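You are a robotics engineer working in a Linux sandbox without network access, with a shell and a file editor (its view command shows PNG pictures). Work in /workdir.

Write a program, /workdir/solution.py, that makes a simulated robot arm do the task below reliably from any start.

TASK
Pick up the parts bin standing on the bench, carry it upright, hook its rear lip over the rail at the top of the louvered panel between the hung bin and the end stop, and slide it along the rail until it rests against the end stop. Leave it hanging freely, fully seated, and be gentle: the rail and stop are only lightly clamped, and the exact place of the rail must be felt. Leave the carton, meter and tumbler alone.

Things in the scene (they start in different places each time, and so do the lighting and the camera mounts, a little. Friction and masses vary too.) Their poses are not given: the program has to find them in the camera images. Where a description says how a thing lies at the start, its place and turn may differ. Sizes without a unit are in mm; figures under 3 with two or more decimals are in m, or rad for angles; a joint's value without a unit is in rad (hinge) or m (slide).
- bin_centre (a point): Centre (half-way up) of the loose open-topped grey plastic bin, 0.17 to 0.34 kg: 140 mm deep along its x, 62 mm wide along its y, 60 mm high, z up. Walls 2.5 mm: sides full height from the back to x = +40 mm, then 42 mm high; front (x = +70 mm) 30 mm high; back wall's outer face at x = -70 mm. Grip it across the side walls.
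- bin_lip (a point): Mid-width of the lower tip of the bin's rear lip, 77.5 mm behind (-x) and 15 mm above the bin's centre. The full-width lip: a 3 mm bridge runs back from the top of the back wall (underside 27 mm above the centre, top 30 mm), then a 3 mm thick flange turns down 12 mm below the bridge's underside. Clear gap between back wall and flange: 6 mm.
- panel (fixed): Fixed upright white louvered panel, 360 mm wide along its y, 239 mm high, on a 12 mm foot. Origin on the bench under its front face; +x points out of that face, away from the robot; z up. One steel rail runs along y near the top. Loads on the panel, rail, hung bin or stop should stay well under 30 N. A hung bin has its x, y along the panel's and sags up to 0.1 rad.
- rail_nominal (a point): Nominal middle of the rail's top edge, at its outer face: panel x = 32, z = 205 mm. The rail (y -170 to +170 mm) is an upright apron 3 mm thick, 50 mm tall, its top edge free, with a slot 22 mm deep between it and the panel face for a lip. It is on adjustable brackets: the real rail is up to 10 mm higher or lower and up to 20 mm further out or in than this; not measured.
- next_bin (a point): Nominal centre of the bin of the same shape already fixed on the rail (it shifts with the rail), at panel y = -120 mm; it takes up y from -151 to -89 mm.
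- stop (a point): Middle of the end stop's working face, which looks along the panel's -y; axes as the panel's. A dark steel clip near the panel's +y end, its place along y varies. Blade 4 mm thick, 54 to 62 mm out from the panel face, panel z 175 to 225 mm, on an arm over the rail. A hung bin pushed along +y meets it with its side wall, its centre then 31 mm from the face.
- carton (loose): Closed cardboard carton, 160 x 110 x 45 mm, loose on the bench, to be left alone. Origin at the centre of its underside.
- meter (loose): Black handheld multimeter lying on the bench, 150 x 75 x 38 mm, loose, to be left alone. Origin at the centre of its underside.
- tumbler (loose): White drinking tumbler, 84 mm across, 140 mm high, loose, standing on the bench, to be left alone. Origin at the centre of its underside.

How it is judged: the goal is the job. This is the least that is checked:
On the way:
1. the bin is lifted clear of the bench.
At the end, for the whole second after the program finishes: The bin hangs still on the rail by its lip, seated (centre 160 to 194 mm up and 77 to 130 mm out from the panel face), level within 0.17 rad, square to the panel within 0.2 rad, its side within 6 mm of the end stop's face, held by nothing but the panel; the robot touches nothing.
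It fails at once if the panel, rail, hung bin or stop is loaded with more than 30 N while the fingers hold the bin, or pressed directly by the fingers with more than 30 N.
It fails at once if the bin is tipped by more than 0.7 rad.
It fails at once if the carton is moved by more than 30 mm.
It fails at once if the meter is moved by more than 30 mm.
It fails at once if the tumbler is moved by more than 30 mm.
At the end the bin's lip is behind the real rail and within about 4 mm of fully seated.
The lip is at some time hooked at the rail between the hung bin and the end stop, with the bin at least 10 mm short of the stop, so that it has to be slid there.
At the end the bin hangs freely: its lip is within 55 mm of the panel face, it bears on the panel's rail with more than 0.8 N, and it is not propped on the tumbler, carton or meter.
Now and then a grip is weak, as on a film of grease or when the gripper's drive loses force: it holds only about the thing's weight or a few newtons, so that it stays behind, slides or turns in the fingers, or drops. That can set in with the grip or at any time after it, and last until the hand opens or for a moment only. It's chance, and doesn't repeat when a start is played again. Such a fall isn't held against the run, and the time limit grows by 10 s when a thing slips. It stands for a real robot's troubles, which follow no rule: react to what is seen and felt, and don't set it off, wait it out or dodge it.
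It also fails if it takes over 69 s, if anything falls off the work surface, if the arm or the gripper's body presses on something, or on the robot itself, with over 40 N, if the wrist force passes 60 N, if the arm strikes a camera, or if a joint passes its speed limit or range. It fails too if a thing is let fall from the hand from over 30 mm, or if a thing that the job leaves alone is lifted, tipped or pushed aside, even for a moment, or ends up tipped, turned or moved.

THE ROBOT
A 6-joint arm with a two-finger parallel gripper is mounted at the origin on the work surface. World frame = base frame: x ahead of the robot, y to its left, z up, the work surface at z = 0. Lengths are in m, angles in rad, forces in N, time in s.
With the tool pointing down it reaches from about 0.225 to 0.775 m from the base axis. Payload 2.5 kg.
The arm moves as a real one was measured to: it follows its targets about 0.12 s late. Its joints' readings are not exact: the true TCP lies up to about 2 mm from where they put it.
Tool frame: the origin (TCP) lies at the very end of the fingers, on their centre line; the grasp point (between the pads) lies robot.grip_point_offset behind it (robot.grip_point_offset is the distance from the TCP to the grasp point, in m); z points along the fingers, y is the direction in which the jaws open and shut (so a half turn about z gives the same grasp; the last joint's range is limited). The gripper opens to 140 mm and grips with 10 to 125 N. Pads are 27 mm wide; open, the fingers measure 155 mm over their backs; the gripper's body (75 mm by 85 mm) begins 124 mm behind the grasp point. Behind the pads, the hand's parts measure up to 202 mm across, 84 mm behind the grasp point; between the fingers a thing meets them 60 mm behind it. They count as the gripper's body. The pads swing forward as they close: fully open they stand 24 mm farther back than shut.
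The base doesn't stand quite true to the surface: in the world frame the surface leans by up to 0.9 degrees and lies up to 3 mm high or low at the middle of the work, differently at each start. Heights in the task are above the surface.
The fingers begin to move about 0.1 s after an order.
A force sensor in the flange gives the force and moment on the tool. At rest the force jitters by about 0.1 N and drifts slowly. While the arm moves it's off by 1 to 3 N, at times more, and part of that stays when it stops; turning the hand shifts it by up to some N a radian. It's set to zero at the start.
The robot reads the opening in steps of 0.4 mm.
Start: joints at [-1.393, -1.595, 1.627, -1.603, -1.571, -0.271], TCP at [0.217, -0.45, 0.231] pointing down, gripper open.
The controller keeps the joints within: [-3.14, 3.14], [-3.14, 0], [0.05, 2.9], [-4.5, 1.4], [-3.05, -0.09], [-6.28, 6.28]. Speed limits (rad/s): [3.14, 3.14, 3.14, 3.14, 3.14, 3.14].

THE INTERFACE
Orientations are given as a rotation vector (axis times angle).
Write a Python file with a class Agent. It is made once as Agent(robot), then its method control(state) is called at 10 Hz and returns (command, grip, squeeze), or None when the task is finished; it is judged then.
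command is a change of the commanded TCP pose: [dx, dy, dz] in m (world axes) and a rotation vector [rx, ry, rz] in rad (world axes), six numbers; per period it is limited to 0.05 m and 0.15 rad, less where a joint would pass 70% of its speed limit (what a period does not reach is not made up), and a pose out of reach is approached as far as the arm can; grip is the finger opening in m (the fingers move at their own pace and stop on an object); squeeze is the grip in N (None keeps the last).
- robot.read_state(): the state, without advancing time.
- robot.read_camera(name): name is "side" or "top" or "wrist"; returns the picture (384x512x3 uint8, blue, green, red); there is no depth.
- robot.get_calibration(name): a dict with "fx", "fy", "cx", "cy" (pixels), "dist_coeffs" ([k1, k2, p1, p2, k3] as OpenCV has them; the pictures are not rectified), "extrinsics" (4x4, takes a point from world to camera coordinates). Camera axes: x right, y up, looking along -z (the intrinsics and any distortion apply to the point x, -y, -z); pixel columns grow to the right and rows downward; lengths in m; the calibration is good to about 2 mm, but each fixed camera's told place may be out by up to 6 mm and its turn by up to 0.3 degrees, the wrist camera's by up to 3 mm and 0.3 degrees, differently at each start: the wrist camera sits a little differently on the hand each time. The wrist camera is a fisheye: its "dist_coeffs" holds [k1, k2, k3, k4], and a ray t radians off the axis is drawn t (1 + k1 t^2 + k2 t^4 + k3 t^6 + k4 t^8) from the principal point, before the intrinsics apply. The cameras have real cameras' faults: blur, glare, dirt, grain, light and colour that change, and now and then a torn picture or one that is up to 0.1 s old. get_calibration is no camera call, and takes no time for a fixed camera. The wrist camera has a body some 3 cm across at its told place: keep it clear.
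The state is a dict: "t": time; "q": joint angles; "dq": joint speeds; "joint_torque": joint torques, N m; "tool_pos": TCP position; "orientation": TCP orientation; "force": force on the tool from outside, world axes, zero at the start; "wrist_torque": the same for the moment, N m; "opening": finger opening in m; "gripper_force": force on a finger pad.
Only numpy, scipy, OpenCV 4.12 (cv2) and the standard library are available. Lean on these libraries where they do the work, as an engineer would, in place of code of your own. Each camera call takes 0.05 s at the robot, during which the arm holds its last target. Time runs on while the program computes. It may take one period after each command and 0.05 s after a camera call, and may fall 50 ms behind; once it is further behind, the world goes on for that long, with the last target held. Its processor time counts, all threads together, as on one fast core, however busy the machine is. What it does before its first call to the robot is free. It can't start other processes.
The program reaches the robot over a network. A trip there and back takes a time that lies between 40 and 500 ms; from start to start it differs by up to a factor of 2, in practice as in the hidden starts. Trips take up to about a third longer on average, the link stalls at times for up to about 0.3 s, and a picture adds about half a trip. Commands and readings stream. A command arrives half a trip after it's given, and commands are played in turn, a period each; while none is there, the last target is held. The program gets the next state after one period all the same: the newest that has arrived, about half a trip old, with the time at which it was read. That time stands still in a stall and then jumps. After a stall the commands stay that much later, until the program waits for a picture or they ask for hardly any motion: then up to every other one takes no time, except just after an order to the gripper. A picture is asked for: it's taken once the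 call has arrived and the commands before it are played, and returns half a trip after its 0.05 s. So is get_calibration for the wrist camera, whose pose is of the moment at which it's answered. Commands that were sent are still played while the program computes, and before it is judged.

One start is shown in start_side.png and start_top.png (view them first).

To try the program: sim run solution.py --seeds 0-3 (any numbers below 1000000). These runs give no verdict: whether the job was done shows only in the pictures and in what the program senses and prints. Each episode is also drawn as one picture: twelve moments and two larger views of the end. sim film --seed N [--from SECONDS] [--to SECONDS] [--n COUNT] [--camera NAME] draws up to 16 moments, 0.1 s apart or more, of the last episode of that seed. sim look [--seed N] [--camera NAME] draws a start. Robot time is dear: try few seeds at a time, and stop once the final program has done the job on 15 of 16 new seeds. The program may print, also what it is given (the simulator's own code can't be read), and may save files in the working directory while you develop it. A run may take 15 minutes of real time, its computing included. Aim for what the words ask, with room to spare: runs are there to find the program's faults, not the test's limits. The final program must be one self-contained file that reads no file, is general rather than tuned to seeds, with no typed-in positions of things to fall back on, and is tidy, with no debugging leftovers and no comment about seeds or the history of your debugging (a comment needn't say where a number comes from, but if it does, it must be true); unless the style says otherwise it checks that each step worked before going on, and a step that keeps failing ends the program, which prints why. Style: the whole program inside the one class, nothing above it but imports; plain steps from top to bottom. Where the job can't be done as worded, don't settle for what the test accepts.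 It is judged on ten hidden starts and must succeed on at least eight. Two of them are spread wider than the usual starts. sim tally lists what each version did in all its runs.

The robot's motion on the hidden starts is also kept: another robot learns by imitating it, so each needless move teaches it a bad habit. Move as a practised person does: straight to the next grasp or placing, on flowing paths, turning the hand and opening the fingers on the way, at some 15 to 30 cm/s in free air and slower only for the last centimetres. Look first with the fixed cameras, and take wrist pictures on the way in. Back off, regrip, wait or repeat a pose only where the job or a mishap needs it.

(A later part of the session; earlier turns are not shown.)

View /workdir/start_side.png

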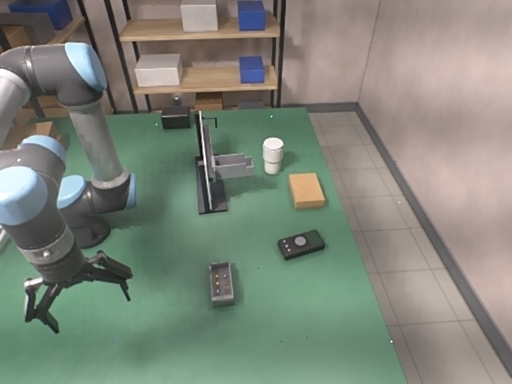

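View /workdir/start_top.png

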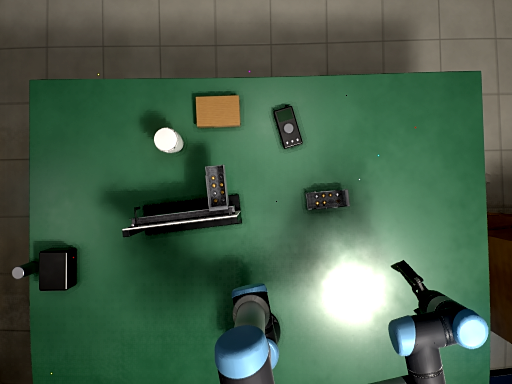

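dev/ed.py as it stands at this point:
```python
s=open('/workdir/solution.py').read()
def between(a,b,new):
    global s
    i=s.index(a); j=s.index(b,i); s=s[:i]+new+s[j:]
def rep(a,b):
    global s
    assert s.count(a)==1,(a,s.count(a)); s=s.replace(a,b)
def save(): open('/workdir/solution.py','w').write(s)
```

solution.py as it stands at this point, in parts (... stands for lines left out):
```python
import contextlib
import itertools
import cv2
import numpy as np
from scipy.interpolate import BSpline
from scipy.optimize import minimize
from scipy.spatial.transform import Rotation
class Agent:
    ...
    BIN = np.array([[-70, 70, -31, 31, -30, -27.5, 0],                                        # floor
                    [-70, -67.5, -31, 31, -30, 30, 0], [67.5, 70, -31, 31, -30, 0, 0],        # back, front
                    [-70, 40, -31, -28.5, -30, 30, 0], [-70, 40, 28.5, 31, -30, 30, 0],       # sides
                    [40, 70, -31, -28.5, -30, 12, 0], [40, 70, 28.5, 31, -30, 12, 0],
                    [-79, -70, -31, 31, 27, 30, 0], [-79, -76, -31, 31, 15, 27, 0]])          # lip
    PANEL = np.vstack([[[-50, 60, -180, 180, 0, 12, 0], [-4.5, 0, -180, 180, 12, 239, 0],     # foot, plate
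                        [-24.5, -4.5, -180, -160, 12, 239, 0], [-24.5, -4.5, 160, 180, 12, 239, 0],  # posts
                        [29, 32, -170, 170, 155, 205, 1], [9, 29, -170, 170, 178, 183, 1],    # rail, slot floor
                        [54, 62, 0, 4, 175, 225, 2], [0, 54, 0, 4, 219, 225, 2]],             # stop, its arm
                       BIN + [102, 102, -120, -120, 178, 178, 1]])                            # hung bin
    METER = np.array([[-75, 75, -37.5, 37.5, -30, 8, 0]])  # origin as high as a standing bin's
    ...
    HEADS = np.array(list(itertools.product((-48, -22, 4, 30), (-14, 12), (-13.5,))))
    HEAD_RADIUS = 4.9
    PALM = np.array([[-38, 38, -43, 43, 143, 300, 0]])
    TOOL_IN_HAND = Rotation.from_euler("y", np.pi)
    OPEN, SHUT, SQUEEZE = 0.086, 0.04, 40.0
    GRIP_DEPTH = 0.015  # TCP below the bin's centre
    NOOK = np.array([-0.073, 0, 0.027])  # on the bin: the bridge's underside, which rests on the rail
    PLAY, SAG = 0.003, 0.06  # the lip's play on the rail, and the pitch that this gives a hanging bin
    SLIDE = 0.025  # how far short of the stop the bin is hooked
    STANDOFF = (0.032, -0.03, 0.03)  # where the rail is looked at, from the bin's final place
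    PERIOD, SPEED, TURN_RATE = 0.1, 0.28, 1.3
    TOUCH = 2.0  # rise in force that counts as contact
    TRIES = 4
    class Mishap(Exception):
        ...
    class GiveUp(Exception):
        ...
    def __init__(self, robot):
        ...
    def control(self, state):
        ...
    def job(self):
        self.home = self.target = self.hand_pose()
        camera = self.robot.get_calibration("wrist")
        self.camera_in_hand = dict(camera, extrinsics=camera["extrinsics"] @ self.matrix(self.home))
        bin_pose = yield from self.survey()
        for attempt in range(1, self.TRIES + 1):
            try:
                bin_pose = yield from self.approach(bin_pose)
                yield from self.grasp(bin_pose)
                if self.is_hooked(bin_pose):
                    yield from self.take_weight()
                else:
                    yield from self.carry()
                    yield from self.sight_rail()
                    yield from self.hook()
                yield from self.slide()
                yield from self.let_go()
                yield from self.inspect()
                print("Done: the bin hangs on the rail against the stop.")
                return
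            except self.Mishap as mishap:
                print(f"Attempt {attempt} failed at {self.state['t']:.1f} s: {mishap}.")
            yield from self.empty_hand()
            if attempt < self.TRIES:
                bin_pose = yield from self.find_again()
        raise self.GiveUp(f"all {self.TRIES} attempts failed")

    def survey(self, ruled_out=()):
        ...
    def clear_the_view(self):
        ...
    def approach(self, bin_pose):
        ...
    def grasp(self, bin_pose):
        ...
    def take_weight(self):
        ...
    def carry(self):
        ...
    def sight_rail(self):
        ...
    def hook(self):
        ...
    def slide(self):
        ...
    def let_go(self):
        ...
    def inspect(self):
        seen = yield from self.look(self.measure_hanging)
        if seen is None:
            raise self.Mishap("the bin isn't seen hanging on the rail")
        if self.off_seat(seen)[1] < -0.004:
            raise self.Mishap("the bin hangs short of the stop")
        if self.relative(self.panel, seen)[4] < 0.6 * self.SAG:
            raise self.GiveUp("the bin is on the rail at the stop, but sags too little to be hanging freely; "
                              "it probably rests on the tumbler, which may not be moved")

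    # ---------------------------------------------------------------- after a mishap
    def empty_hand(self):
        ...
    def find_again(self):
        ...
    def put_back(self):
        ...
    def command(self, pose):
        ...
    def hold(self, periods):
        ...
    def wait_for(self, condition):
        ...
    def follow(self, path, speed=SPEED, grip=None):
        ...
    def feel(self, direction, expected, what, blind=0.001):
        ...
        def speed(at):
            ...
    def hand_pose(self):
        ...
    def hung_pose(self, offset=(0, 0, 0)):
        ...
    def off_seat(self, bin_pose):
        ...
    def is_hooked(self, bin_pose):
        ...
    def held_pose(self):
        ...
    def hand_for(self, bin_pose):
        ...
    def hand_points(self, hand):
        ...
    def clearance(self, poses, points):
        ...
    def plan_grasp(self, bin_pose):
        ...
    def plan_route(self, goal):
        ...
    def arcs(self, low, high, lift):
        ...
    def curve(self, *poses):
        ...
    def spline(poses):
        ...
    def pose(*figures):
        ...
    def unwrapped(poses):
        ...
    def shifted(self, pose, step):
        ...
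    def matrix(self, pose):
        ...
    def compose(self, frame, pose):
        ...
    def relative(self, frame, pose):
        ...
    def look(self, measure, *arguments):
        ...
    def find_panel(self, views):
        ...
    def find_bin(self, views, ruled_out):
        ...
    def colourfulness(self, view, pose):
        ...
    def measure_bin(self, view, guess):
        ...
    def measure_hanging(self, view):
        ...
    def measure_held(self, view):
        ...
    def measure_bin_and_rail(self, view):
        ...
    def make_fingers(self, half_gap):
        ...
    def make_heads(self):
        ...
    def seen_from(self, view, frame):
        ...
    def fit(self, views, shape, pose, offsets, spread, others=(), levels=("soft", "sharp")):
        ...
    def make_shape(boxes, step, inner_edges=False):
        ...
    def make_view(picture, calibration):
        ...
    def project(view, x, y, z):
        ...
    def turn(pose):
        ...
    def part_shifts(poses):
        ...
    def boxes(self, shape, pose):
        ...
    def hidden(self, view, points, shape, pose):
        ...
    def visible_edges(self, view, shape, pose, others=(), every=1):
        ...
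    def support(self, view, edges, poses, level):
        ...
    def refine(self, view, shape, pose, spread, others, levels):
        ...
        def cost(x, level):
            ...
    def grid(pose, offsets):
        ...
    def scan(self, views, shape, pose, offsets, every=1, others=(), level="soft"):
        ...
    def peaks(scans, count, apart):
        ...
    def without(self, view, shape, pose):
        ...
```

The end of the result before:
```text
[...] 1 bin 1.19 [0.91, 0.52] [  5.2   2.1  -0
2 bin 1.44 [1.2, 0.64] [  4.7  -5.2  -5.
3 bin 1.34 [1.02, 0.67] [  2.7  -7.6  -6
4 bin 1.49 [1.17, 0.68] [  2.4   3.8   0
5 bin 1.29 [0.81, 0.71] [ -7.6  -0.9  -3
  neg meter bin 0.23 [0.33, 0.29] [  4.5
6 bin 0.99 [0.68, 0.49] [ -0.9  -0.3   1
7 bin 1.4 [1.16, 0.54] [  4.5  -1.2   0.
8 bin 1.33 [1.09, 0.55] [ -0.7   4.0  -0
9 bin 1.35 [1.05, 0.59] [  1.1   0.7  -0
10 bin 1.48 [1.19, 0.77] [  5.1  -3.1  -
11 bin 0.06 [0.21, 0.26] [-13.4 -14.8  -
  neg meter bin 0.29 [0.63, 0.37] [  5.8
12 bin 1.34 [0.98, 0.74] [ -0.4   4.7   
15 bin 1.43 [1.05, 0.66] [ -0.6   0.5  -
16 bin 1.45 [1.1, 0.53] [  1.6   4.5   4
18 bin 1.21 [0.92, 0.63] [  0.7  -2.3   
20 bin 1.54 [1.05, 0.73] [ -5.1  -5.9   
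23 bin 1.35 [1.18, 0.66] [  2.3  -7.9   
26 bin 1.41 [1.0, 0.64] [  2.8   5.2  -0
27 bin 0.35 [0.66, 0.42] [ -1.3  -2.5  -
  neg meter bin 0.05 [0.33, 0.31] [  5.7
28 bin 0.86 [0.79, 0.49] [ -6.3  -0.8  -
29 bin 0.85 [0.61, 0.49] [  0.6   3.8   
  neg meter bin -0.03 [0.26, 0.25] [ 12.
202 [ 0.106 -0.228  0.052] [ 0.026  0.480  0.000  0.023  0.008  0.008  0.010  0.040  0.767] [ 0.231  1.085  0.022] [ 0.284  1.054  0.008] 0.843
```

```bash
cd /workdir; cp solution.py dev/with_prints.py; sed -i '/#DBG/d' solution.py; cd dev; python3 - <<'E'
from ed import *
between('''        if self.off_seat(seen)[1] < -0.004:''','''            raise self.GiveUp("the bin is on''','''        gap, sag = -self.off_seat(seen)[1], self.relative(self.panel, seen)[4]
        if gap > 0.004:
            raise self.Mishap("the bin hangs short of the stop")
        if sag < 0.6 * self.SAG:
''')
rep('''which may not be moved")
''','''which may not be moved")
        print(f"Done: the bin hangs on the rail, {max(gap, 0) * 1000:.1f} mm from the stop, sagging {sag:.3f} rad.")
''')
rep('''                print("Done: the bin hangs on the rail against the stop.")
''','')
save()
E
cd ..; awk 'length>120{print FILENAME": "FNR}' solution.py; cat solution.py
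```

```bash
cd /workdir; sed -n 255,470p solution.py
```

```text
solution.py: 545
import contextlib
import itertools

import cv2
import numpy as np
from scipy.interpolate import BSpline
from scipy.optimize import minimize
from scipy.spatial.transform import Rotation


class Agent:
    """Hangs the parts bin on the panel's rail and slides it against the end stop.

    A pose has nine figures: x, y, z, yaw, pitch, roll and, for the panel only, how far the rail is
    out and up from nominal and the stop's y. The hand's pose is that of the TCP with z up the
    fingers and x towards the bin's front, which puts the wrist camera over the lip.
    The steps are generators that yield one command per control period.
    """

    # Shapes are boxes in mm: x0, x1, y0, y1, z0, z1, part (0 body, 1 with the rail, 2 with the stop).
    BIN = np.array([[-70, 70, -31, 31, -30, -27.5, 0],                                        # floor
                    [-70, -67.5, -31, 31, -30, 30, 0], [67.5, 70, -31, 31, -30, 0, 0],        # back, front
                    [-70, 40, -31, -28.5, -30, 30, 0], [-70, 40, 28.5, 31, -30, 30, 0],       # sides
                    [40, 70, -31, -28.5, -30, 12, 0], [40, 70, 28.5, 31, -30, 12, 0],
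                    [-79, -70, -31, 31, 27, 30, 0], [-79, -76, -31, 31, 15, 27, 0]])          # lip
    PANEL = np.vstack([[[-50, 60, -180, 180, 0, 12, 0], [-4.5, 0, -180, 180, 12, 239, 0],     # foot, plate
                        [-24.5, -4.5, -180, -160, 12, 239, 0], [-24.5, -4.5, 160, 180, 12, 239, 0],  # posts
                        [29, 32, -170, 170, 155, 205, 1], [9, 29, -170, 170, 178, 183, 1],    # rail, slot floor
                        [54, 62, 0, 4, 175, 225, 2], [0, 54, 0, 4, 219, 225, 2]],             # stop, its arm
                       BIN + [102, 102, -120, -120, 178, 178, 1]])                            # hung bin
    METER = np.array([[-75, 75, -37.5, 37.5, -30, 8, 0]])  # origin as high as a standing bin's
    # The round heads of the parts that stand in the bin, which add depth to its outline in close views.
    HEADS = np.array(list(itertools.product((-48, -22, 4, 30), (-14, 12), (-13.5,))))
    HEAD_RADIUS = 4.9
    PALM = np.array([[-38, 38, -43, 43, 143, 300, 0]])

    TOOL_IN_HAND = Rotation.from_euler("y", np.pi)
    OPEN, SHUT, SQUEEZE = 0.086, 0.04, 40.0
    GRIP_DEPTH = 0.015  # TCP below the bin's centre
    NOOK = np.array([-0.073, 0, 0.027])  # on the bin: the bridge's underside, which rests on the rail
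    PLAY, SAG = 0.003, 0.06  # the lip's play on the rail, and the pitch that this gives a hanging bin
    SLIDE = 0.025  # how far short of the stop the bin is hooked
    STANDOFF = (0.032, -0.03, 0.03)  # where the rail is looked at, from the bin's final place
    PERIOD, SPEED, TURN_RATE = 0.1, 0.28, 1.3
    TOUCH = 2.0  # rise in force that counts as contact
    TRIES = 4

    class Mishap(Exception):
        """A step didn't work; the job can be taken up again."""

    class GiveUp(Exception):
        """The job can't be finished."""

    def __init__(self, robot):
        self.bin_shape = self.make_shape(self.BIN, 0.008)
        self.heads = self.make_heads()
        self.bin_close_up = self.make_shape(self.BIN, 0.006, inner_edges=True)
        self.bin_close_up.update({key: np.r_[self.bin_close_up[key], rows] for key, rows in self.heads.items()})
        self.panel_shape = self.make_shape(self.PANEL, 0.012)
        self.stop_shape = self.make_shape(self.PANEL[self.PANEL[:, 6] == 2], 0.004)
        self.meter_shape = self.make_shape(self.METER, 0.008)
        self.open_hand, self.shut_hand = self.make_fingers(self.OPEN * 500), self.make_fingers(31)
        self.palm = self.make_shape(self.PALM, 0.025)
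        self.robot = robot
        self.state = self.camera_in_hand = None
        self.home = self.target = None  # the hand's first and its commanded pose
        self.grip = 0.14
        self.panel = self.meter = None
        self.stood_at = None  # where the bin last stood on the bench
        self.held = None  # the bin's pose in the hand
        self.steps = self.job()

    def control(self, state):
        self.state = state
        try:
            return next(self.steps, None)
        except self.GiveUp as reason:
            print(f"Stopped: {reason}.")
            return None

    # ---------------------------------------------------------------- the job

    def job(self):
        self.home = self.target = self.hand_pose()
        camera = self.robot.get_calibration("wrist")
        self.camera_in_hand = dict(camera, extrinsics=camera["extrinsics"] @ self.matrix(self.home))
        bin_pose = yield from self.survey()
        for attempt in range(1, self.TRIES + 1):
            try:
                bin_pose = yield from self.approach(bin_pose)
                yield from self.grasp(bin_pose)
                if self.is_hooked(bin_pose):
                    yield from self.take_weight()
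                else:
                    yield from self.carry()
                    yield from self.sight_rail()
                    yield from self.hook()
                yield from self.slide()
                yield from self.let_go()
                yield from self.inspect()
                return
            except self.Mishap as mishap:
                print(f"Attempt {attempt} failed at {self.state['t']:.1f} s: {mishap}.")
            yield from self.empty_hand()
            if attempt < self.TRIES:
                bin_pose = yield from self.find_again()
        raise self.GiveUp(f"all {self.TRIES} attempts failed")

    def survey(self, ruled_out=()):
        """Find the panel (once) and the loose bin with the fixed cameras."""
        for _ in range(self.TRIES):
            views = [self.make_view(self.robot.read_camera(name), self.robot.get_calibration(name))
                     for name in ("side", "top")]
            if self.panel is None:
                self.panel = self.find_panel(views)
            bin_pose = None if self.panel is None else self.find_bin(views, ruled_out)
            if bin_pose is not None:
                return bin_pose
            yield from self.clear_the_view()
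        raise self.GiveUp("the panel can't be seen" if self.panel is None else "no upright bin is seen on the bench")

    def clear_the_view(self):
        if np.linalg.norm(self.target[:3] - self.home[:3]) > 0.01:
            yield from self.follow(self.plan_route(self.home))

    def approach(self, bin_pose):
        """Come over the bin and measure it with the wrist camera."""
        ruled_out = []
        for _ in range(self.TRIES):
            over = self.plan_grasp(bin_pose)[0]
            if np.abs(self.relative(self.target, over)[:5] / [0.02, 0.02, 0.04, 0.2, 0.2]).max() > 1:
                yield from self.follow(self.plan_route(over), grip=self.OPEN)
            seen = yield from self.look(self.measure_bin, bin_pose)
            if seen is None:
                ruled_out.append(bin_pose)
                yield from self.clear_the_view()
                bin_pose = yield from self.survey(ruled_out)
            elif np.cos(seen[3] - bin_pose[3]) < 0:
                bin_pose = seen
            else:
                return seen
        raise self.GiveUp("the wrist camera doesn't find an upright bin")

    def grasp(self, bin_pose):
        way = self.plan_grasp(bin_pose)[1:]
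        if self.clearance(way, self.hand_points(self.open_hand)).min() < 0.002:
            raise self.GiveUp("there is no room for the hand around the bin")
        if not self.is_hooked(bin_pose):
            self.stood_at = bin_pose
        yield from self.follow(self.curve(*way), speed=0.16)
        self.grip = self.SHUT
        yield from self.wait_for(lambda: self.state["opening"] < 0.064)
        if abs(self.state["opening"] - 0.062) > 0.005:
            raise self.Mishap("the fingers didn't close on the bin's sides")
        self.held = self.relative(self.target, bin_pose)

    def take_weight(self):
        """Level a bin that was gripped as it hung, and lift it just off the rail so that it slides freely."""
        sagging = self.held_pose()
        pivot = self.pose(-0.07, 0, 0)
        level = self.compose(sagging, self.pose(-0.07, 0, 0.0015, 0, -self.SAG))
        yield from self.follow(self.curve(self.hand_for(self.compose(level, -pivot))), speed=0.03)

    def carry(self):
        yield from self.follow(self.plan_route(self.hand_for(self.hung_pose(self.STANDOFF))))

    def sight_rail(self):
        """Measure the bin in the hand, the rail and the stop in one picture, so that camera errors cancel."""
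        gripped = self.held
        if (yield from self.look(self.measure_bin_and_rail)) is None:
            raise self.Mishap("the bin and the rail can't both be made out")
        slip = self.relative(gripped, self.held)
        room = self.clearance(self.hand_for(self.hung_pose()), self.hand_points(self.shut_hand))[0]
        if np.linalg.norm(slip[:3]) > 0.02 or abs(slip[4]) > 0.25 or room < 0.002:
            raise self.Mishap("the bin sits badly in the fingers")

    def hook(self):
        """With the lip above the rail, feel for the rail's face with the back wall, then for its top."""
        out, _, up = self.turn(self.panel).as_matrix().T
        gap, height = 0.009, 0.021
        yield from self.follow(self.curve(self.hand_for(self.hung_pose([gap, -self.SLIDE, height]))), speed=0.12)
        touch, further = yield from self.feel(-out, gap, "the rail's face")
        self.panel[6] -= further / 2  # half: the bin may have given way in the fingers
        yield from self.command(self.shifted(touch, self.PLAY / 2 * out))
        touch, further = yield from self.feel(-up, height, "the rail's top")
        yield from self.command(self.shifted(touch, 0.0015 * up))
        if further < -0.005:  # the lip's tip may be standing on the rail: a light tug tells
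            centred = self.target
            yield from self.hold(4)
            yield from self.feel(out, self.PLAY / 2, "the lip's hold behind the rail", blind=-0.001)
            yield from self.command(centred)
        self.panel[7] -= further / 2

    def slide(self):
        """Slide to the stop, lower the bin onto the rail, and see that it is safe to let go."""
        _, along, up = self.turn(self.panel).as_matrix().T
        touch, further = yield from self.feel(along, -self.off_seat(self.held_pose())[1], "the stop")
        yield from self.command(self.shifted(touch, -0.001 * up))
        yield from self.look(self.measure_held)
        if not self.is_hooked(self.held_pose()):
            raise self.Mishap("the lip isn't seated on the rail")
        if further < -0.005:
            raise self.Mishap("the bin stuck before the stop")
        self.panel[8] += further

    def let_go(self):
        self.held = None
        self.grip = self.OPEN
        if not (yield from self.wait_for(lambda: self.state["opening"] > 0.066)):
            raise self.GiveUp("the fingers don't open")
        yield from self.follow(self.curve(self.compose(self.target, self.pose(0, 0, 0.075))), speed=0.2)

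    def inspect(self):
        seen = yield from self.look(self.measure_hanging)
        if seen is None:
            raise self.Mishap("the bin isn't seen hanging on the rail")
        gap, sag = -self.off_seat(seen)[1], self.relative(self.panel, seen)[4]
        if gap > 0.004:
            raise self.Mishap("the bin hangs short of the stop")
        if sag < 0.6 * self.SAG:
            raise self.GiveUp("the bin is on the rail at the stop, but sags too little to be hanging freely; "
                              "it probably rests on the tumbler, which may not be moved")
        print(f"Done: the bin hangs on the rail, {max(gap, 0) * 1000:.1f} mm from the stop, sagging {sag:.3f} rad.")

    # ---------------------------------------------------------------- after a mishap

    def empty_hand(self):
        """Leave the bin on the rail if it is hooked, else on the bench, and open for a fresh grip."""
        if self.held is not None:
            with contextlib.suppress(self.Mishap):  # the bin may yet slip out
                seen = yield from self.look(self.measure_held)
                in_hand = seen is not None or self.state["gripper_force"] > 0.5
                if in_hand and not self.is_hooked(self.held_pose()):
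                    yield from self.put_back()
        if self.held is not None or self.target[2] < 0.07:
            yield from self.let_go()
        self.grip = self.OPEN

    def find_again(self):
        """Look where the bin most likely is, then all over the bench."""
        if np.linalg.norm(self.target[:2] - self.hung_pose()[:2]) < 0.08:
            seen = yield from self.look(self.measure_hanging)
        else:
            seen = yield from self.look(self.measure_bin, self.stood_at)
        return (yield from self.survey()) if seen is None else seen

    def put_back(self):
        """Take the bin clear of the rail and stand it where it was picked up."""
        out, _, up = self.turn(self.panel).as_matrix().T
        off = self.off_seat(self.held_pose())
        if off[0] < 0.02:
            raised = self.shifted(self.target, max(0.025 - off[2], 0) * up)
            yield from self.follow(self.curve(raised, raised, self.shifted(raised, 0.03 * out)), speed=0.08)
        standing = self.hand_for(self.stood_at)
        yield from self.follow(self.plan_route(self.shifted(standing, 0.008 * up)))
        yield from self.feel(-up, 0.008, "the bench")

    # ---------------------------------------------------------------- moving

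    def command(self, pose):
        turn = self.turn(pose) * self.turn(self.target).inv()
        change = np.r_[pose[:3] - self.target[:3], turn.as_rotvec()]
        self.target = pose
        yield change, self.grip, self.SQUEEZE
        if self.held is not None and self.state["opening"] < 0.054:
            self.held = None
            raise self.Mishap("the bin slipped out of the fingers")

    def hold(self, periods):
        for _ in range(periods):
            yield from self.command(self.target)

    def wait_for(self, condition):
        for _ in range(20):
            yield from self.hold(1)
            if condition():
                return True
        return False

    def follow(self, path, speed=SPEED, grip=None):
        """Run along a path of poses, easing in and out, and bring the fingers to grip on the way."""
        steps = np.diff(path, axis=0)
        times = np.maximum(np.linalg.norm(steps[:, :3], axis=1) / speed,
                           np.linalg.norm(steps[:, 3:6], axis=1) / self.TURN_RATE)
        times = np.r_[0, np.cumsum(times + 1e-9)]
        easing = np.hanning(int(np.ceil(speed / 0.045)) + 2)[1:-1]
        pace = np.convolve(np.ones(int(np.ceil(times[-1] / self.PERIOD))), easing)
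        first_grip = self.grip
        for share in np.cumsum(pace) / pace.sum():
            if grip is not None:
                self.grip = first_grip + (grip - first_grip) * min(1.0, 2 * share)
            yield from self.command(np.array([np.interp(share * times[-1], times, column) for column in path.T]))
< truncated lines 294-509 >
...near[3]}, spread)
            colour = self.colourfulness(views[0], pose)
            out_of_sight = self.hidden(views[0], pose[None, :3], self.panel_shape, self.panel)[0]
            bins.append((2 * score - as_meter - colour - 0.15 * out_of_sight, pose))
            if as_meter > max(score + 0.05, 0.5):
                meters.append((as_meter - 2 * colour, meter))
        rank, meter = max(meters, key=lambda find: find[0], default=(0, None))
        if self.meter is None and rank > 0.5:
            self.meter = meter
        taken = [*ruled_out, *([] if self.meter is None else [self.meter])]
        bins = [find for find in bins if all(np.linalg.norm(find[1][:2] - pose[:2]) > 0.05 for pose in taken)]
        rank, pose = max(bins, key=lambda find: find[0], default=(0, None))
        return pose if rank > 0.3 else None

    def colourfulness(self, view, pose):
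        """Zero where the picture is grey around a pose; some tenths on the carton or the bare bench."""
        pixel = self.project(view, *view["to_camera"][:3] @ np.r_[pose[:3], 1])
        colour = np.median(cv2.getRectSubPix(view["picture"], (13, 13), pixel), axis=(0, 1))
        return 4 * max(np.ptp(colour) / (colour.max() + 40) - 0.12, 0)

    def measure_bin(self, view, guess):
        if self.is_hooked(guess):
            return self.measure_hanging(view)
        others = [(self.open_hand, self.hand_pose()), (self.panel_shape, self.panel)]
        near = {0: np.arange(-6, 7) * 0.0035, 1: np.arange(-6, 7) * 0.0035, 3: np.arange(-2, 3) * 0.05}
        spread = self.pose(0.01, 0.01, 0.004, 0.1)
        fits = [self.fit([view], self.bin_close_up, self.compose(guess, flip), near, spread, others)
                for flip in (self.pose(), self.pose(-0.009, 0, 0, np.pi))]
        pose, score = max(fits, key=lambda fit: fit[1])
        # A bin on its side has a similar outline, so a poor fit counts only if the contents show too.
        contents = self.support(view, self.heads, pose, "sharp").mean()
        return pose if score > 0.7 or (score > 0.42 and contents > 0.2) else None

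    def measure_hanging(self, view):
        """The bin as it hangs freely on the rail, at the stop or short of it."""
        frame = self.hung_pose()
        near = {0: np.arange(-1, 2) * 0.002, 1: np.arange(-40, 6) * 0.001, 2: np.arange(-1, 2) * 0.003}
        pose, score = self.fit([self.seen_from(view, frame)], self.bin_close_up, self.pose(0.0015, 0, -0.004, 0, self.SAG),
                               near, self.pose(0.003, 0.01, 0.002, 0.02, 0.02),
                               [(self.open_hand, self.relative(frame, self.hand_pose()))], levels=("sharp",))
        pose = self.compose(frame, pose)
        return pose if score > 0.5 and self.is_hooked(pose) else None

    def measure_held(self, view):
        """Update the bin's pose in the hand; a large slip is believed only if it fits clearly better."""
        view, others = self.seen_from(view, self.hand_pose()), [(self.shut_hand, self.pose())]
        spread = self.pose(0.01, 0.005, 0.005, 0.01, 0.05)
        near = {0: np.arange(-3, 4) * 0.001, 1: np.arange(-5, 6) * 0.001, 2: np.arange(-2, 3) * 0.002}
        pose, score = self.fit([view], self.bin_close_up, self.held, near, spread, others, levels=("sharp",))
        far = {0: np.arange(-8, 9) * 0.003, 2: np.arange(-6, 3) * 0.006, 4: np.arange(-8, 9) * 0.08}
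        slipped, _ = self.fit([view], self.bin_close_up, pose, far, 3 * spread, others)
        slipped, as_slipped = self.fit([view], self.bin_close_up, slipped, near, spread, others, levels=("sharp",))
        if as_slipped > 1.04 * score:
            pose, score = slipped, as_slipped
        if score < 0.5:
            return None
        self.held = pose
        return pose

    def measure_bin_and_rail(self, view):
        """Update the bin's pose in the hand and the panel's pose with its rail and stop."""
        if self.measure_held(view) is None:
            return None
        hand = self.hand_pose()
        others = [(self.shut_hand, hand), (self.bin_shape, self.compose(hand, self.held))]
        near = {0: np.arange(-5, 6) * 0.003, 1: np.arange(-4, 5) * 0.004, 3: np.arange(-2, 3) * 0.015}
        spread = self.pose(0.01, 0.01, 0.005, 0.03, 0.01, 0.01, 0.01, 0.01)
        pose, _ = self.fit([view], self.panel_shape, self.panel, near, spread, others)
        rail = {0: np.arange(-2, 3) * 0.002, 6: np.arange(-4, 5) * 0.002, 7: np.arange(-4, 5) * 0.003 - pose[7]}
        pose, score = self.fit([view], self.panel_shape, pose, rail, spread, others)
        places = {8: np.arange(0.03, 0.168, 0.0005) - pose[8]}
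        poses, scores = self.scan([view], self.stop_shape, pose, places, level="sharp")
        if score < 0.3 or scores.max() < 0.2:
            return None
        self.panel = poses[scores.argmax()]
        return self.panel

    # ---------------------------------------------------------------- matching shapes to edges

    def make_fingers(self, half_gap):
        """The pads and their linkages, for half the opening in mm."""
        finger = np.array([[-14, 14, half_gap, half_gap + 10, 4, 70, 0], [-18, 18, half_gap, half_gap + 33, 70, 110, 0],
                           [-18, 18, 25, 58 + 0.4 * half_gap, 110, 185, 0]])
        mirrored = finger[:, [0, 1, 3, 2, 4, 5, 6]] * [1, 1, -1, -1, 1, 1, 1]
        return self.make_shape(np.vstack([finger, mirrored]), 0.025)

    def make_heads(self):
        rim = Rotation.from_euler("z", np.arange(10)[:, None] * np.pi / 5)
        points = (self.HEADS[:, None] + rim.apply([self.HEAD_RADIUS, 0, 0])).reshape(-1, 3) / 1000
        along = np.tile(rim.apply([0, 1, 0]), (len(self.HEADS), 1))
        return dict(points=points, along=along, part=np.zeros(len(points), int))

    def seen_from(self, view, frame):
        """The view for poses given in another frame than the world."""
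        return dict(view, to_camera=view["to_camera"] @ self.matrix(frame))

    def fit(self, views, shape, pose, offsets, spread, others=(), levels=("soft", "sharp")):
        """Scan around a pose, refine it in each view by itself (calibrations disagree) and blend the results."""
        poses, scores = self.scan(views, shape, pose, offsets, others=others, level=levels[0])
        best = poses[scores.argmax()]
        poses, scores = zip(*(self.refine(view, shape, best, spread, others, levels) for view in views))
        return np.average(poses, axis=0, weights=np.maximum(scores, 0.01) ** 3), float(np.mean(scores))

    @staticmethod
    def make_shape(boxes, step, inner_edges=False):
        """Sample points along the edges of a union of boxes."""
        low, high = boxes[:, 0:6:2] / 1000, boxes[:, 1:6:2] / 1000
        rows = []
        for lo, hi, part in zip(low, high, boxes[:, 6]):
            same = boxes[:, 6] == part
            for axis in range(3):
                a, b = (axis + 1) % 3, (axis + 2) % 3
                count = round((hi[axis] - lo[axis]) / step)
                around = 2e-4 * np.array([[1, 1], [1, -1], [-1, 1], [-1, -1]]) @ np.eye(3)[[a, b]]
                for u, v, k in itertools.product((lo[a], hi[a]), (lo[b], hi[b]), range(count)):
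                    point = np.roll([lo[axis] + (k + 0.5) / count * (hi[axis] - lo[axis]), u, v], axis)
                    probes = (point + around)[:, None]
                    solid = ((probes > low[same]) & (probes < high[same])).all(2).any(1).sum()
                    if solid == 1 or (solid == 3 and inner_edges):
                        rows.append([*point, axis, part])
        rows = np.unique(np.round(rows, 5), axis=0)
        return dict(points=rows[:, :3], along=np.eye(3)[rows[:, 3].astype(int)], part=rows[:, 4].astype(int),
                    low=low, high=high, box_part=boxes[:, 6].astype(int))

    @staticmethod
    def make_view(picture, calibration):
        """Turn a picture into fields of edge direction (doubled angle), evened out for contrast."""
        image = picture.astype(np.float32)
        median = cv2.medianBlur(picture, 3).astype(np.float32)
        lit = (median > 5) & (median < 245)
        grain = float(np.minimum(np.abs(image - median)[lit][::7], 20).mean()) if lit.any() else 0.0
        image = cv2.GaussianBlur(image, (0, 0), 0.5 + min(0.05 * grain, 0.5))
        image = cv2.transform(image, np.array([[0.25, 0.45, 0.3], [-0.4, 1.4, -1.0]]))
        gx, gy = (cv2.Sobel(image, -1, *order, scale=1 / 8) for order in ((1, 0), (0, 1)))
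        xx, yy, xy = (m[..., 0] + m[..., 1] for m in (gx * gx, gy * gy, gx * gy))
        strength = np.sqrt(xx + yy) + 1e-3
        scale = strength * (cv2.GaussianBlur(strength, (0, 0), 2.5) + 2.0 + 0.3 * grain)
        sharp = cv2.merge([(xx - yy) / scale, 2 * xy / scale])
        to_camera = np.diag([1.0, -1, -1, 1]) @ calibration["extrinsics"]
        return dict(calibration, picture=picture, to_camera=to_camera,
                    sharp=sharp, soft=cv2.GaussianBlur(sharp, (0, 0), 1.5))

    @staticmethod
    def project(view, x, y, z):
        """Pixel columns and rows of points in camera axes."""
        k = [float(c) for c in view["dist_coeffs"]]
        if len(k) == 4:
            radius = np.sqrt(x * x + y * y) + 1e-9
            angle = np.arctan2(radius, z)
            s = angle * angle
            gain = angle * (1 + s * (k[0] + s * (k[1] + s * (k[2] + s * k[3])))) / radius
        else:
            s = np.minimum((x * x + y * y) / (z * z), 1.0)
            gain = (1 + s * (k[0] + s * (k[1] + s * k[4]))) / z
        return x * gain * float(view["fx"]) + float(view["cx"]), y * gain * float(view["fy"]) + float(view["cy"])

    @staticmethod
    def turn(pose):
        return Rotation.from_euler("ZYX", np.asarray(pose)[..., 3:6])

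    @staticmethod
    def part_shifts(poses):
        shifts = np.zeros(poses.shape[:-1] + (3, 3))
        shifts[..., 1, 0], shifts[..., 1, 2], shifts[..., 2, 1] = poses[..., 6], poses[..., 7], poses[..., 8]
        return shifts

    def boxes(self, shape, pose):
        shift = self.part_shifts(pose)[shape["box_part"]]
        return shape["low"] + shift, shape["high"] + shift

    def hidden(self, view, points, shape, pose):
        """Which points lie behind the shape as the camera sees it."""
        back, (low, high) = self.turn(pose).inv(), self.boxes(shape, pose)
        start = back.apply(points - pose[:3])[:, None]
        ray = back.apply(np.linalg.inv(view["to_camera"])[:3, 3] - points)[:, None] + 1e-9
        t0, t1 = (low + 1e-4 - start) / ray, (high - 1e-4 - start) / ray
        return (np.maximum(t0, t1).min(2) > np.maximum(np.minimum(t0, t1).max(2), 0)).any(1)

    def visible_edges(self, view, shape, pose, others=(), every=1):
        points = self.turn(pose).apply(shape["points"] + self.part_shifts(pose)[shape["part"]]) + pose[:3]
        hidden = np.any([self.hidden(view, points, *thing) for thing in [(shape, pose), *others]], axis=0)
        return {key: shape[key][~hidden][::every] for key in ("points", "along", "part")}

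    def support(self, view, edges, poses, level):
        """How well the picture shows each edge point (columns) in each pose (rows)."""
        poses = np.atleast_2d(poses)
        camera = view["to_camera"]
        turns = (camera[:3, :3] @ self.turn(poses).as_matrix()).astype(np.float32)
        origins = (poses[:, :3] @ camera[:3, :3].T + camera[:3, 3])[..., None]
        origins = (origins + turns @ self.part_shifts(poses).transpose(0, 2, 1)).astype(np.float32)
        maps = np.concatenate([turns, origins], axis=2).transpose(1, 0, 2)
        (u, v), (u2, v2) = (
            self.project(view, *maps @ np.c_[points, np.eye(3)[edges["part"]]].T.astype(np.float32))
            for points in (edges["points"], edges["points"] + 0.003 * edges["along"]))
        du, dv = u2 - u, v2 - v
        field = cv2.remap(view[level], u, v, cv2.INTER_LINEAR)
        # An edge seen nearly end-on covers few pixels and counts for less.
        length = du * du + dv * dv
        norm = np.sqrt(length * length.max(1, keepdims=True)) + 1e-9
        return (field[..., 0] * (dv * dv - du * du) - field[..., 1] * 2 * du * dv) / norm

    def refine(self, view, shape, pose, spread, others, levels):
        """Climb to the best pose nearby; spread is how far each figure may well be out (0: held)."""
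        unit = np.array([0.002] * 3 + [0.002 / np.abs(shape["points"]).max()] * 3 + [0.002] * 3)
        spread = np.asarray(spread, float)
        free = spread > 0
        basis, pull = np.diag(unit)[free], 0.01 * (unit[free] / spread[free]) ** 2
        probes = 0.1 * np.vstack([np.zeros(9), basis, -basis])
        edges = self.visible_edges(view, shape, pose, others)
        if len(edges["part"]) < 0.25 * len(shape["part"]):
            return pose, 0.0

        def cost(x, level):
            score = self.support(view, edges, pose + x @ basis + probes, level).mean(1, dtype=float)
            return 50 * (pull @ x ** 2 - score[0]), 50 * (2 * pull * x - np.subtract(*np.split(score[1:], 2)) / 0.2)

        x = np.zeros(len(basis))
        for level in levels:
            result = minimize(cost, x, args=(level,), jac=True, method="L-BFGS-B",
                              options=dict(maxfun=25, ftol=1e-4, maxls=5))
            x = result.x
        return pose + x @ basis, -result.fun / 50

    @staticmethod
    def grid(pose, offsets):
        """All poses reached by adding one offset to each figure named by its index."""
        steps = np.stack(np.meshgrid(*offsets.values(), indexing="ij"), -1).reshape(-1, len(offsets))
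        return pose + steps @ np.eye(9)[list(offsets)]

    def scan(self, views, shape, pose, offsets, every=1, others=(), level="soft"):
        poses, scores = self.grid(pose, offsets), 0
        for view in views:
            edges = self.visible_edges(view, shape, pose, others, every)
            scores += np.concatenate([self.support(view, edges, poses[k:k + 400], level).mean(1)
                                      for k in range(0, len(poses), 400)])
        return poses, scores

    @staticmethod
    def peaks(scans, count, apart):
        poses, scores = (np.concatenate(column) for column in zip(*scans))
        for _ in range(count):
            best = poses[scores.argmax()]
            scores[np.linalg.norm(poses[:, :2] - best[:2], axis=1) < apart] = -np.inf
            yield best

    def without(self, view, shape, pose):
        """The view with a known thing's edges blanked out."""
        keep = np.ones(view["sharp"].shape[:2], np.uint8)
        for lo, hi in zip(*self.boxes(shape, pose)):
            corners = self.turn(pose).apply(list(itertools.product(*zip(lo, hi)))) + pose[:3]
            pixels = np.transpose(self.project(view, *view["to_camera"][:3] @ np.c_[corners, np.ones(8)].T))
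            cv2.fillConvexPoly(keep, cv2.convexHull(np.round(pixels).astype(np.int32)), 0)
        keep = cv2.erode(keep, np.ones((5, 5), np.uint8))
        return dict(view, **{level: cv2.copyTo(view[level], keep) for level in ("sharp", "soft")})
```

```text
        yield from self.follow(self.plan_route(self.shifted(standing, 0.008 * up)))
        yield from self.feel(-up, 0.008, "the bench")

    # ---------------------------------------------------------------- moving

    def command(self, pose):
        turn = self.turn(pose) * self.turn(self.target).inv()
        change = np.r_[pose[:3] - self.target[:3], turn.as_rotvec()]
        self.target = pose
        yield change, self.grip, self.SQUEEZE
        if self.held is not None and self.state["opening"] < 0.054:
            self.held = None
            raise self.Mishap("the bin slipped out of the fingers")

    def hold(self, periods):
        for _ in range(periods):
            yield from self.command(self.target)

    def wait_for(self, condition):
        for _ in range(20):
            yield from self.hold(1)
            if condition():
                return True
        return False

    def follow(self, path, speed=SPEED, grip=None):
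        """Run along a path of poses, easing in and out, and bring the fingers to grip on the way."""
        steps = np.diff(path, axis=0)
        times = np.maximum(np.linalg.norm(steps[:, :3], axis=1) / speed,
                           np.linalg.norm(steps[:, 3:6], axis=1) / self.TURN_RATE)
        times = np.r_[0, np.cumsum(times + 1e-9)]
        easing = np.hanning(int(np.ceil(speed / 0.045)) + 2)[1:-1]
        pace = np.convolve(np.ones(int(np.ceil(times[-1] / self.PERIOD))), easing)
        first_grip = self.grip
        for share in np.cumsum(pace) / pace.sum():
            if grip is not None:
                self.grip = first_grip + (grip - first_grip) * min(1.0, 2 * share)
            yield from self.command(np.array([np.interp(share * times[-1], times, column) for column in path.T]))

    def feel(self, direction, expected, what, blind=0.001):
        """Advance until the bin meets resistance; return the hand's pose there and how much further than expected.

        Forces are ignored over the blind distance, where they may still show the previous contact.
        """
        def speed(at):
            return np.interp(expected - at, [0.0015, 0.004, 0.008, 0.016], [0.003, 0.008, 0.011, 0.04])

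        start, ordered, reached, read_at = self.target, 0.0, 0.0, None
        free_forces, touch = [], None
        for _ in range(120):
            if self.state["t"] != read_at:
                read_at = self.state["t"]
                reached = (self.state["tool_pos"] - start[:3]) @ direction
                force = -self.state["force"] @ direction
                if len(free_forces) > 1 and force - np.median(free_forces[-10:]) > self.TOUCH:
                    if touch is not None:  # two readings in a row
                        return self.target, touch - expected
                    ordered = touch = reached
                elif reached > blind:
                    free_forces.append(force)
                    touch = None
            if touch is None:
                if reached > expected + 0.01:
                    break
                # The target's lead over the last reading bounds the force, however late the readings come.
                lead = 0.45 * speed(reached) + 0.0003
                ordered = max(ordered, min(ordered + self.PERIOD * speed(ordered), max(reached, 0) + lead))
            yield from self.command(self.shifted(start, ordered * direction))
        raise self.Mishap(f"{what} wasn't felt")

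    def hand_pose(self):
        turn = Rotation.from_rotvec(self.state["orientation"]) * self.TOOL_IN_HAND.inv()
        return self.pose(*self.state["tool_pos"], *turn.as_euler("ZYX"))

    # ---------------------------------------------------------------- planning

    def hung_pose(self, offset=(0, 0, 0)):
        """The bin seated on the rail against the stop, moved by an offset in the panel's axes."""
        rail_out, rail_up, stop = self.panel[6:]
        return self.compose(self.panel, self.pose(*np.add([0.102 + rail_out, stop - 0.031, 0.178 + rail_up], offset)))

    def off_seat(self, bin_pose):
        """How far the bin's lip is from its final place, in the panel's axes."""
        return self.relative(self.hung_pose(), self.compose(bin_pose, self.pose(*self.NOOK)))[:3] - self.NOOK

    def is_hooked(self, bin_pose):
        out, _, up = self.off_seat(bin_pose)
        return abs(out - self.PLAY / 2) < 0.005 and abs(up) < 0.008

    def held_pose(self):
        return self.compose(self.target, self.held)

    def hand_for(self, bin_pose):
        return self.compose(bin_pose, self.relative(self.held, self.pose()))

    def hand_points(self, hand):
        eye = np.linalg.inv(self.camera_in_hand["extrinsics"])[:3, 3]
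        return np.vstack([hand["points"], self.palm["points"], eye + list(itertools.product((-0.02, 0.02), repeat=3))])

    def clearance(self, poses, points):
        """For each pose of the hand, how far the points that it carries stay from the panel and the meter."""
        hand, nearest = self.matrix(np.atleast_2d(poses)), np.inf
        for shape, pose in ((self.panel_shape, self.panel), (self.meter_shape, self.meter)):
            if pose is not None:
                local = np.linalg.inv(self.matrix(pose)) @ hand
                placed = (local[:, :3, :3] @ points.T + local[:, :3, 3:]).astype(np.float32)
                low, high = (side.astype(np.float32)[:, None, :, None] for side in self.boxes(shape, pose))
                gaps = np.maximum(np.maximum(low - placed, placed - high), 0)
                nearest = np.minimum(nearest, (gaps * gaps).sum(2).min((0, 2)))
        return np.sqrt(nearest)

    def plan_grasp(self, bin_pose):
        """The hand's way in: over the bin, at its rim, gripping. It leaves the middle, or leans, only for room."""
        open_points, shut_points = self.hand_points(self.open_hand), self.hand_points(self.shut_hand)
        away = self.turn(self.panel).apply([0, -1, 0])
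        options = itertools.product((0, 0.008, 0.016, 0.026, -0.01, -0.02), np.arange(-4, 5) * 0.12, (0, 0.03, 0.06))
        best_cost, best = np.inf, None
        for effort, along, lean, berth in sorted((25 * abs(a) + 2 * abs(l) + b, a, l, b) for a, l, b in options):
            if effort >= best_cost:
                break
            in_bin = self.pose(along - 0.02 * np.sin(lean), 0, -self.GRIP_DEPTH, 0, lean)
            grip, hanging = self.compose(bin_pose, in_bin), self.compose(self.hung_pose(), in_bin)
            rim, over = (self.compose(grip, self.pose(0, 0, back)) for back in (0.065, 0.1))
            way = [self.shifted(over, berth * away), rim, (rim + grip) / 2, grip]
            reach = np.linalg.norm(self.compose(hanging, self.pose(0, 0, 0.345))[:2])
            lacking = [0.014 - self.clearance(way, open_points), 0.008 - self.clearance(hanging, shut_points),
                       [0.2 * (reach - 0.78)]]
            cost = effort + 20000 * (np.maximum(np.concatenate(lacking), 0) ** 2).sum()
            if cost < best_cost:
                best_cost, best = cost, way
        return best

    def plan_route(self, goal):
        """The shortest of a family of smooth arcs to the goal that keeps the hand and its load clear."""
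        start, goal = self.unwrapped([self.target, goal])
        # The last joint turns against the hand's yaw and has a limited range.
        base_turn = np.arctan2(goal[1], goal[0]) - np.arctan2(start[1], start[0])
        last_joint = self.state["q"][5] + base_turn - (goal[3] - start[3])
        if abs(last_joint) > 6.0:
            goal[3] += 2 * np.pi * np.sign(last_joint)
        if self.held is None:
            points = self.hand_points(self.open_hand)
        else:
            load = self.turn(self.held).apply(self.bin_shape["points"][::3]) + self.held[:3]
            points = np.vstack([self.hand_points(self.shut_hand), load])
        order = 1 if start[2] <= goal[2] else -1
        best_room, best = -1.0, None
        for path in self.arcs(*[start, goal][::order], lift=self.held is not None):
            gaps = self.clearance(path[::2], points)
            from_ends = np.linalg.norm(path[::2, None, :3] - path[[0, -1], :3], axis=2)
            wanted = np.minimum(0.025, (0.7 * gaps[[0, -1]] + 0.07 * from_ends).min(1)) + 1e-4
            room = ((gaps + 1e-4) / wanted).min()
            if room > best_room + 0.05 or room >= 1:
                best_room, best = room, path[::order]
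            if room >= 1:
                break
        if best_room < 0.1:
            raise self.GiveUp("there is no clear way past the panel")
        return best

    def arcs(self, low, high, lift):
        """Paths from a lower pose to a higher one, shortest first; with lift they begin straight up the fingers."""
        out, aside = self.turn(self.panel).apply([[1, 0, 0], [0, -1, 0]])
        clear = self.turn(low).apply([0, 0, 0.06])
        paths = []
        for rise, berth, share in itertools.product((0, 0.05, 0.07, 0.09, 0.12), (0, 0.05, 0.11), (0.25, 0)):
            first, second = low + share * (high - low), low + 0.9 * (high - low)
            first[2] = second[2] = high[2] + rise
            first[:3] += berth * aside + share * max((high - low)[:3] @ out, 0) * out
            second[3:6] = high[3:6]
            leaving = [self.shifted(low, clear), self.shifted(low, 1.2 * clear + berth * aside)] if lift else []
            paths.append(self.spline([low, *leaving, first, second, high]))
        return sorted(paths, key=lambda path: np.linalg.norm(np.diff(path[:, :3], axis=0), axis=1).sum())

    def curve(self, *poses):
        """A smooth path from where the hand is to the last pose, drawn towards those before it."""
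        return self.spline(self.unwrapped([self.target, *poses]))

    @staticmethod
    def spline(poses):
        degree = min(len(poses) - 1, 2)
        knots = np.r_[[0] * degree, np.linspace(0, 1, len(poses) - degree + 1), [1] * degree]
        return BSpline(knots, poses, degree)(np.linspace(0, 1, 81))

    # ---------------------------------------------------------------- poses

    @staticmethod
    def pose(*figures):
        return np.r_[figures, np.zeros(9 - len(figures))]

    @staticmethod
    def unwrapped(poses):
        poses = np.array(poses)
        poses[:, 3] = np.unwrap(poses[:, 3])
        return poses

    def shifted(self, pose, step):
        return pose + self.pose(*step)

    def matrix(self, pose):
        matrix = np.zeros(pose.shape[:-1] + (4, 4))
        matrix[..., :3, :3], matrix[..., :3, 3], matrix[..., 3, 3] = self.turn(pose).as_matrix(), pose[..., :3], 1
        return matrix

    def compose(self, frame, pose):
        turn = self.turn(frame)
        return self.pose(*frame[:3] + turn.apply(pose[:3]), *(turn * self.turn(pose)).as_euler("ZYX"))

    def relative(self, frame, pose):
        back = self.turn(frame).inv()
        return self.pose(*back.apply(pose[:3] - frame[:3]), *(back * self.turn(pose)).as_euler("ZYX"))

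    # ---------------------------------------------------------------- finding things

    def look(self, measure, *arguments):
        """Measure something in a wrist picture; a picture that shows nothing is taken once more."""
```

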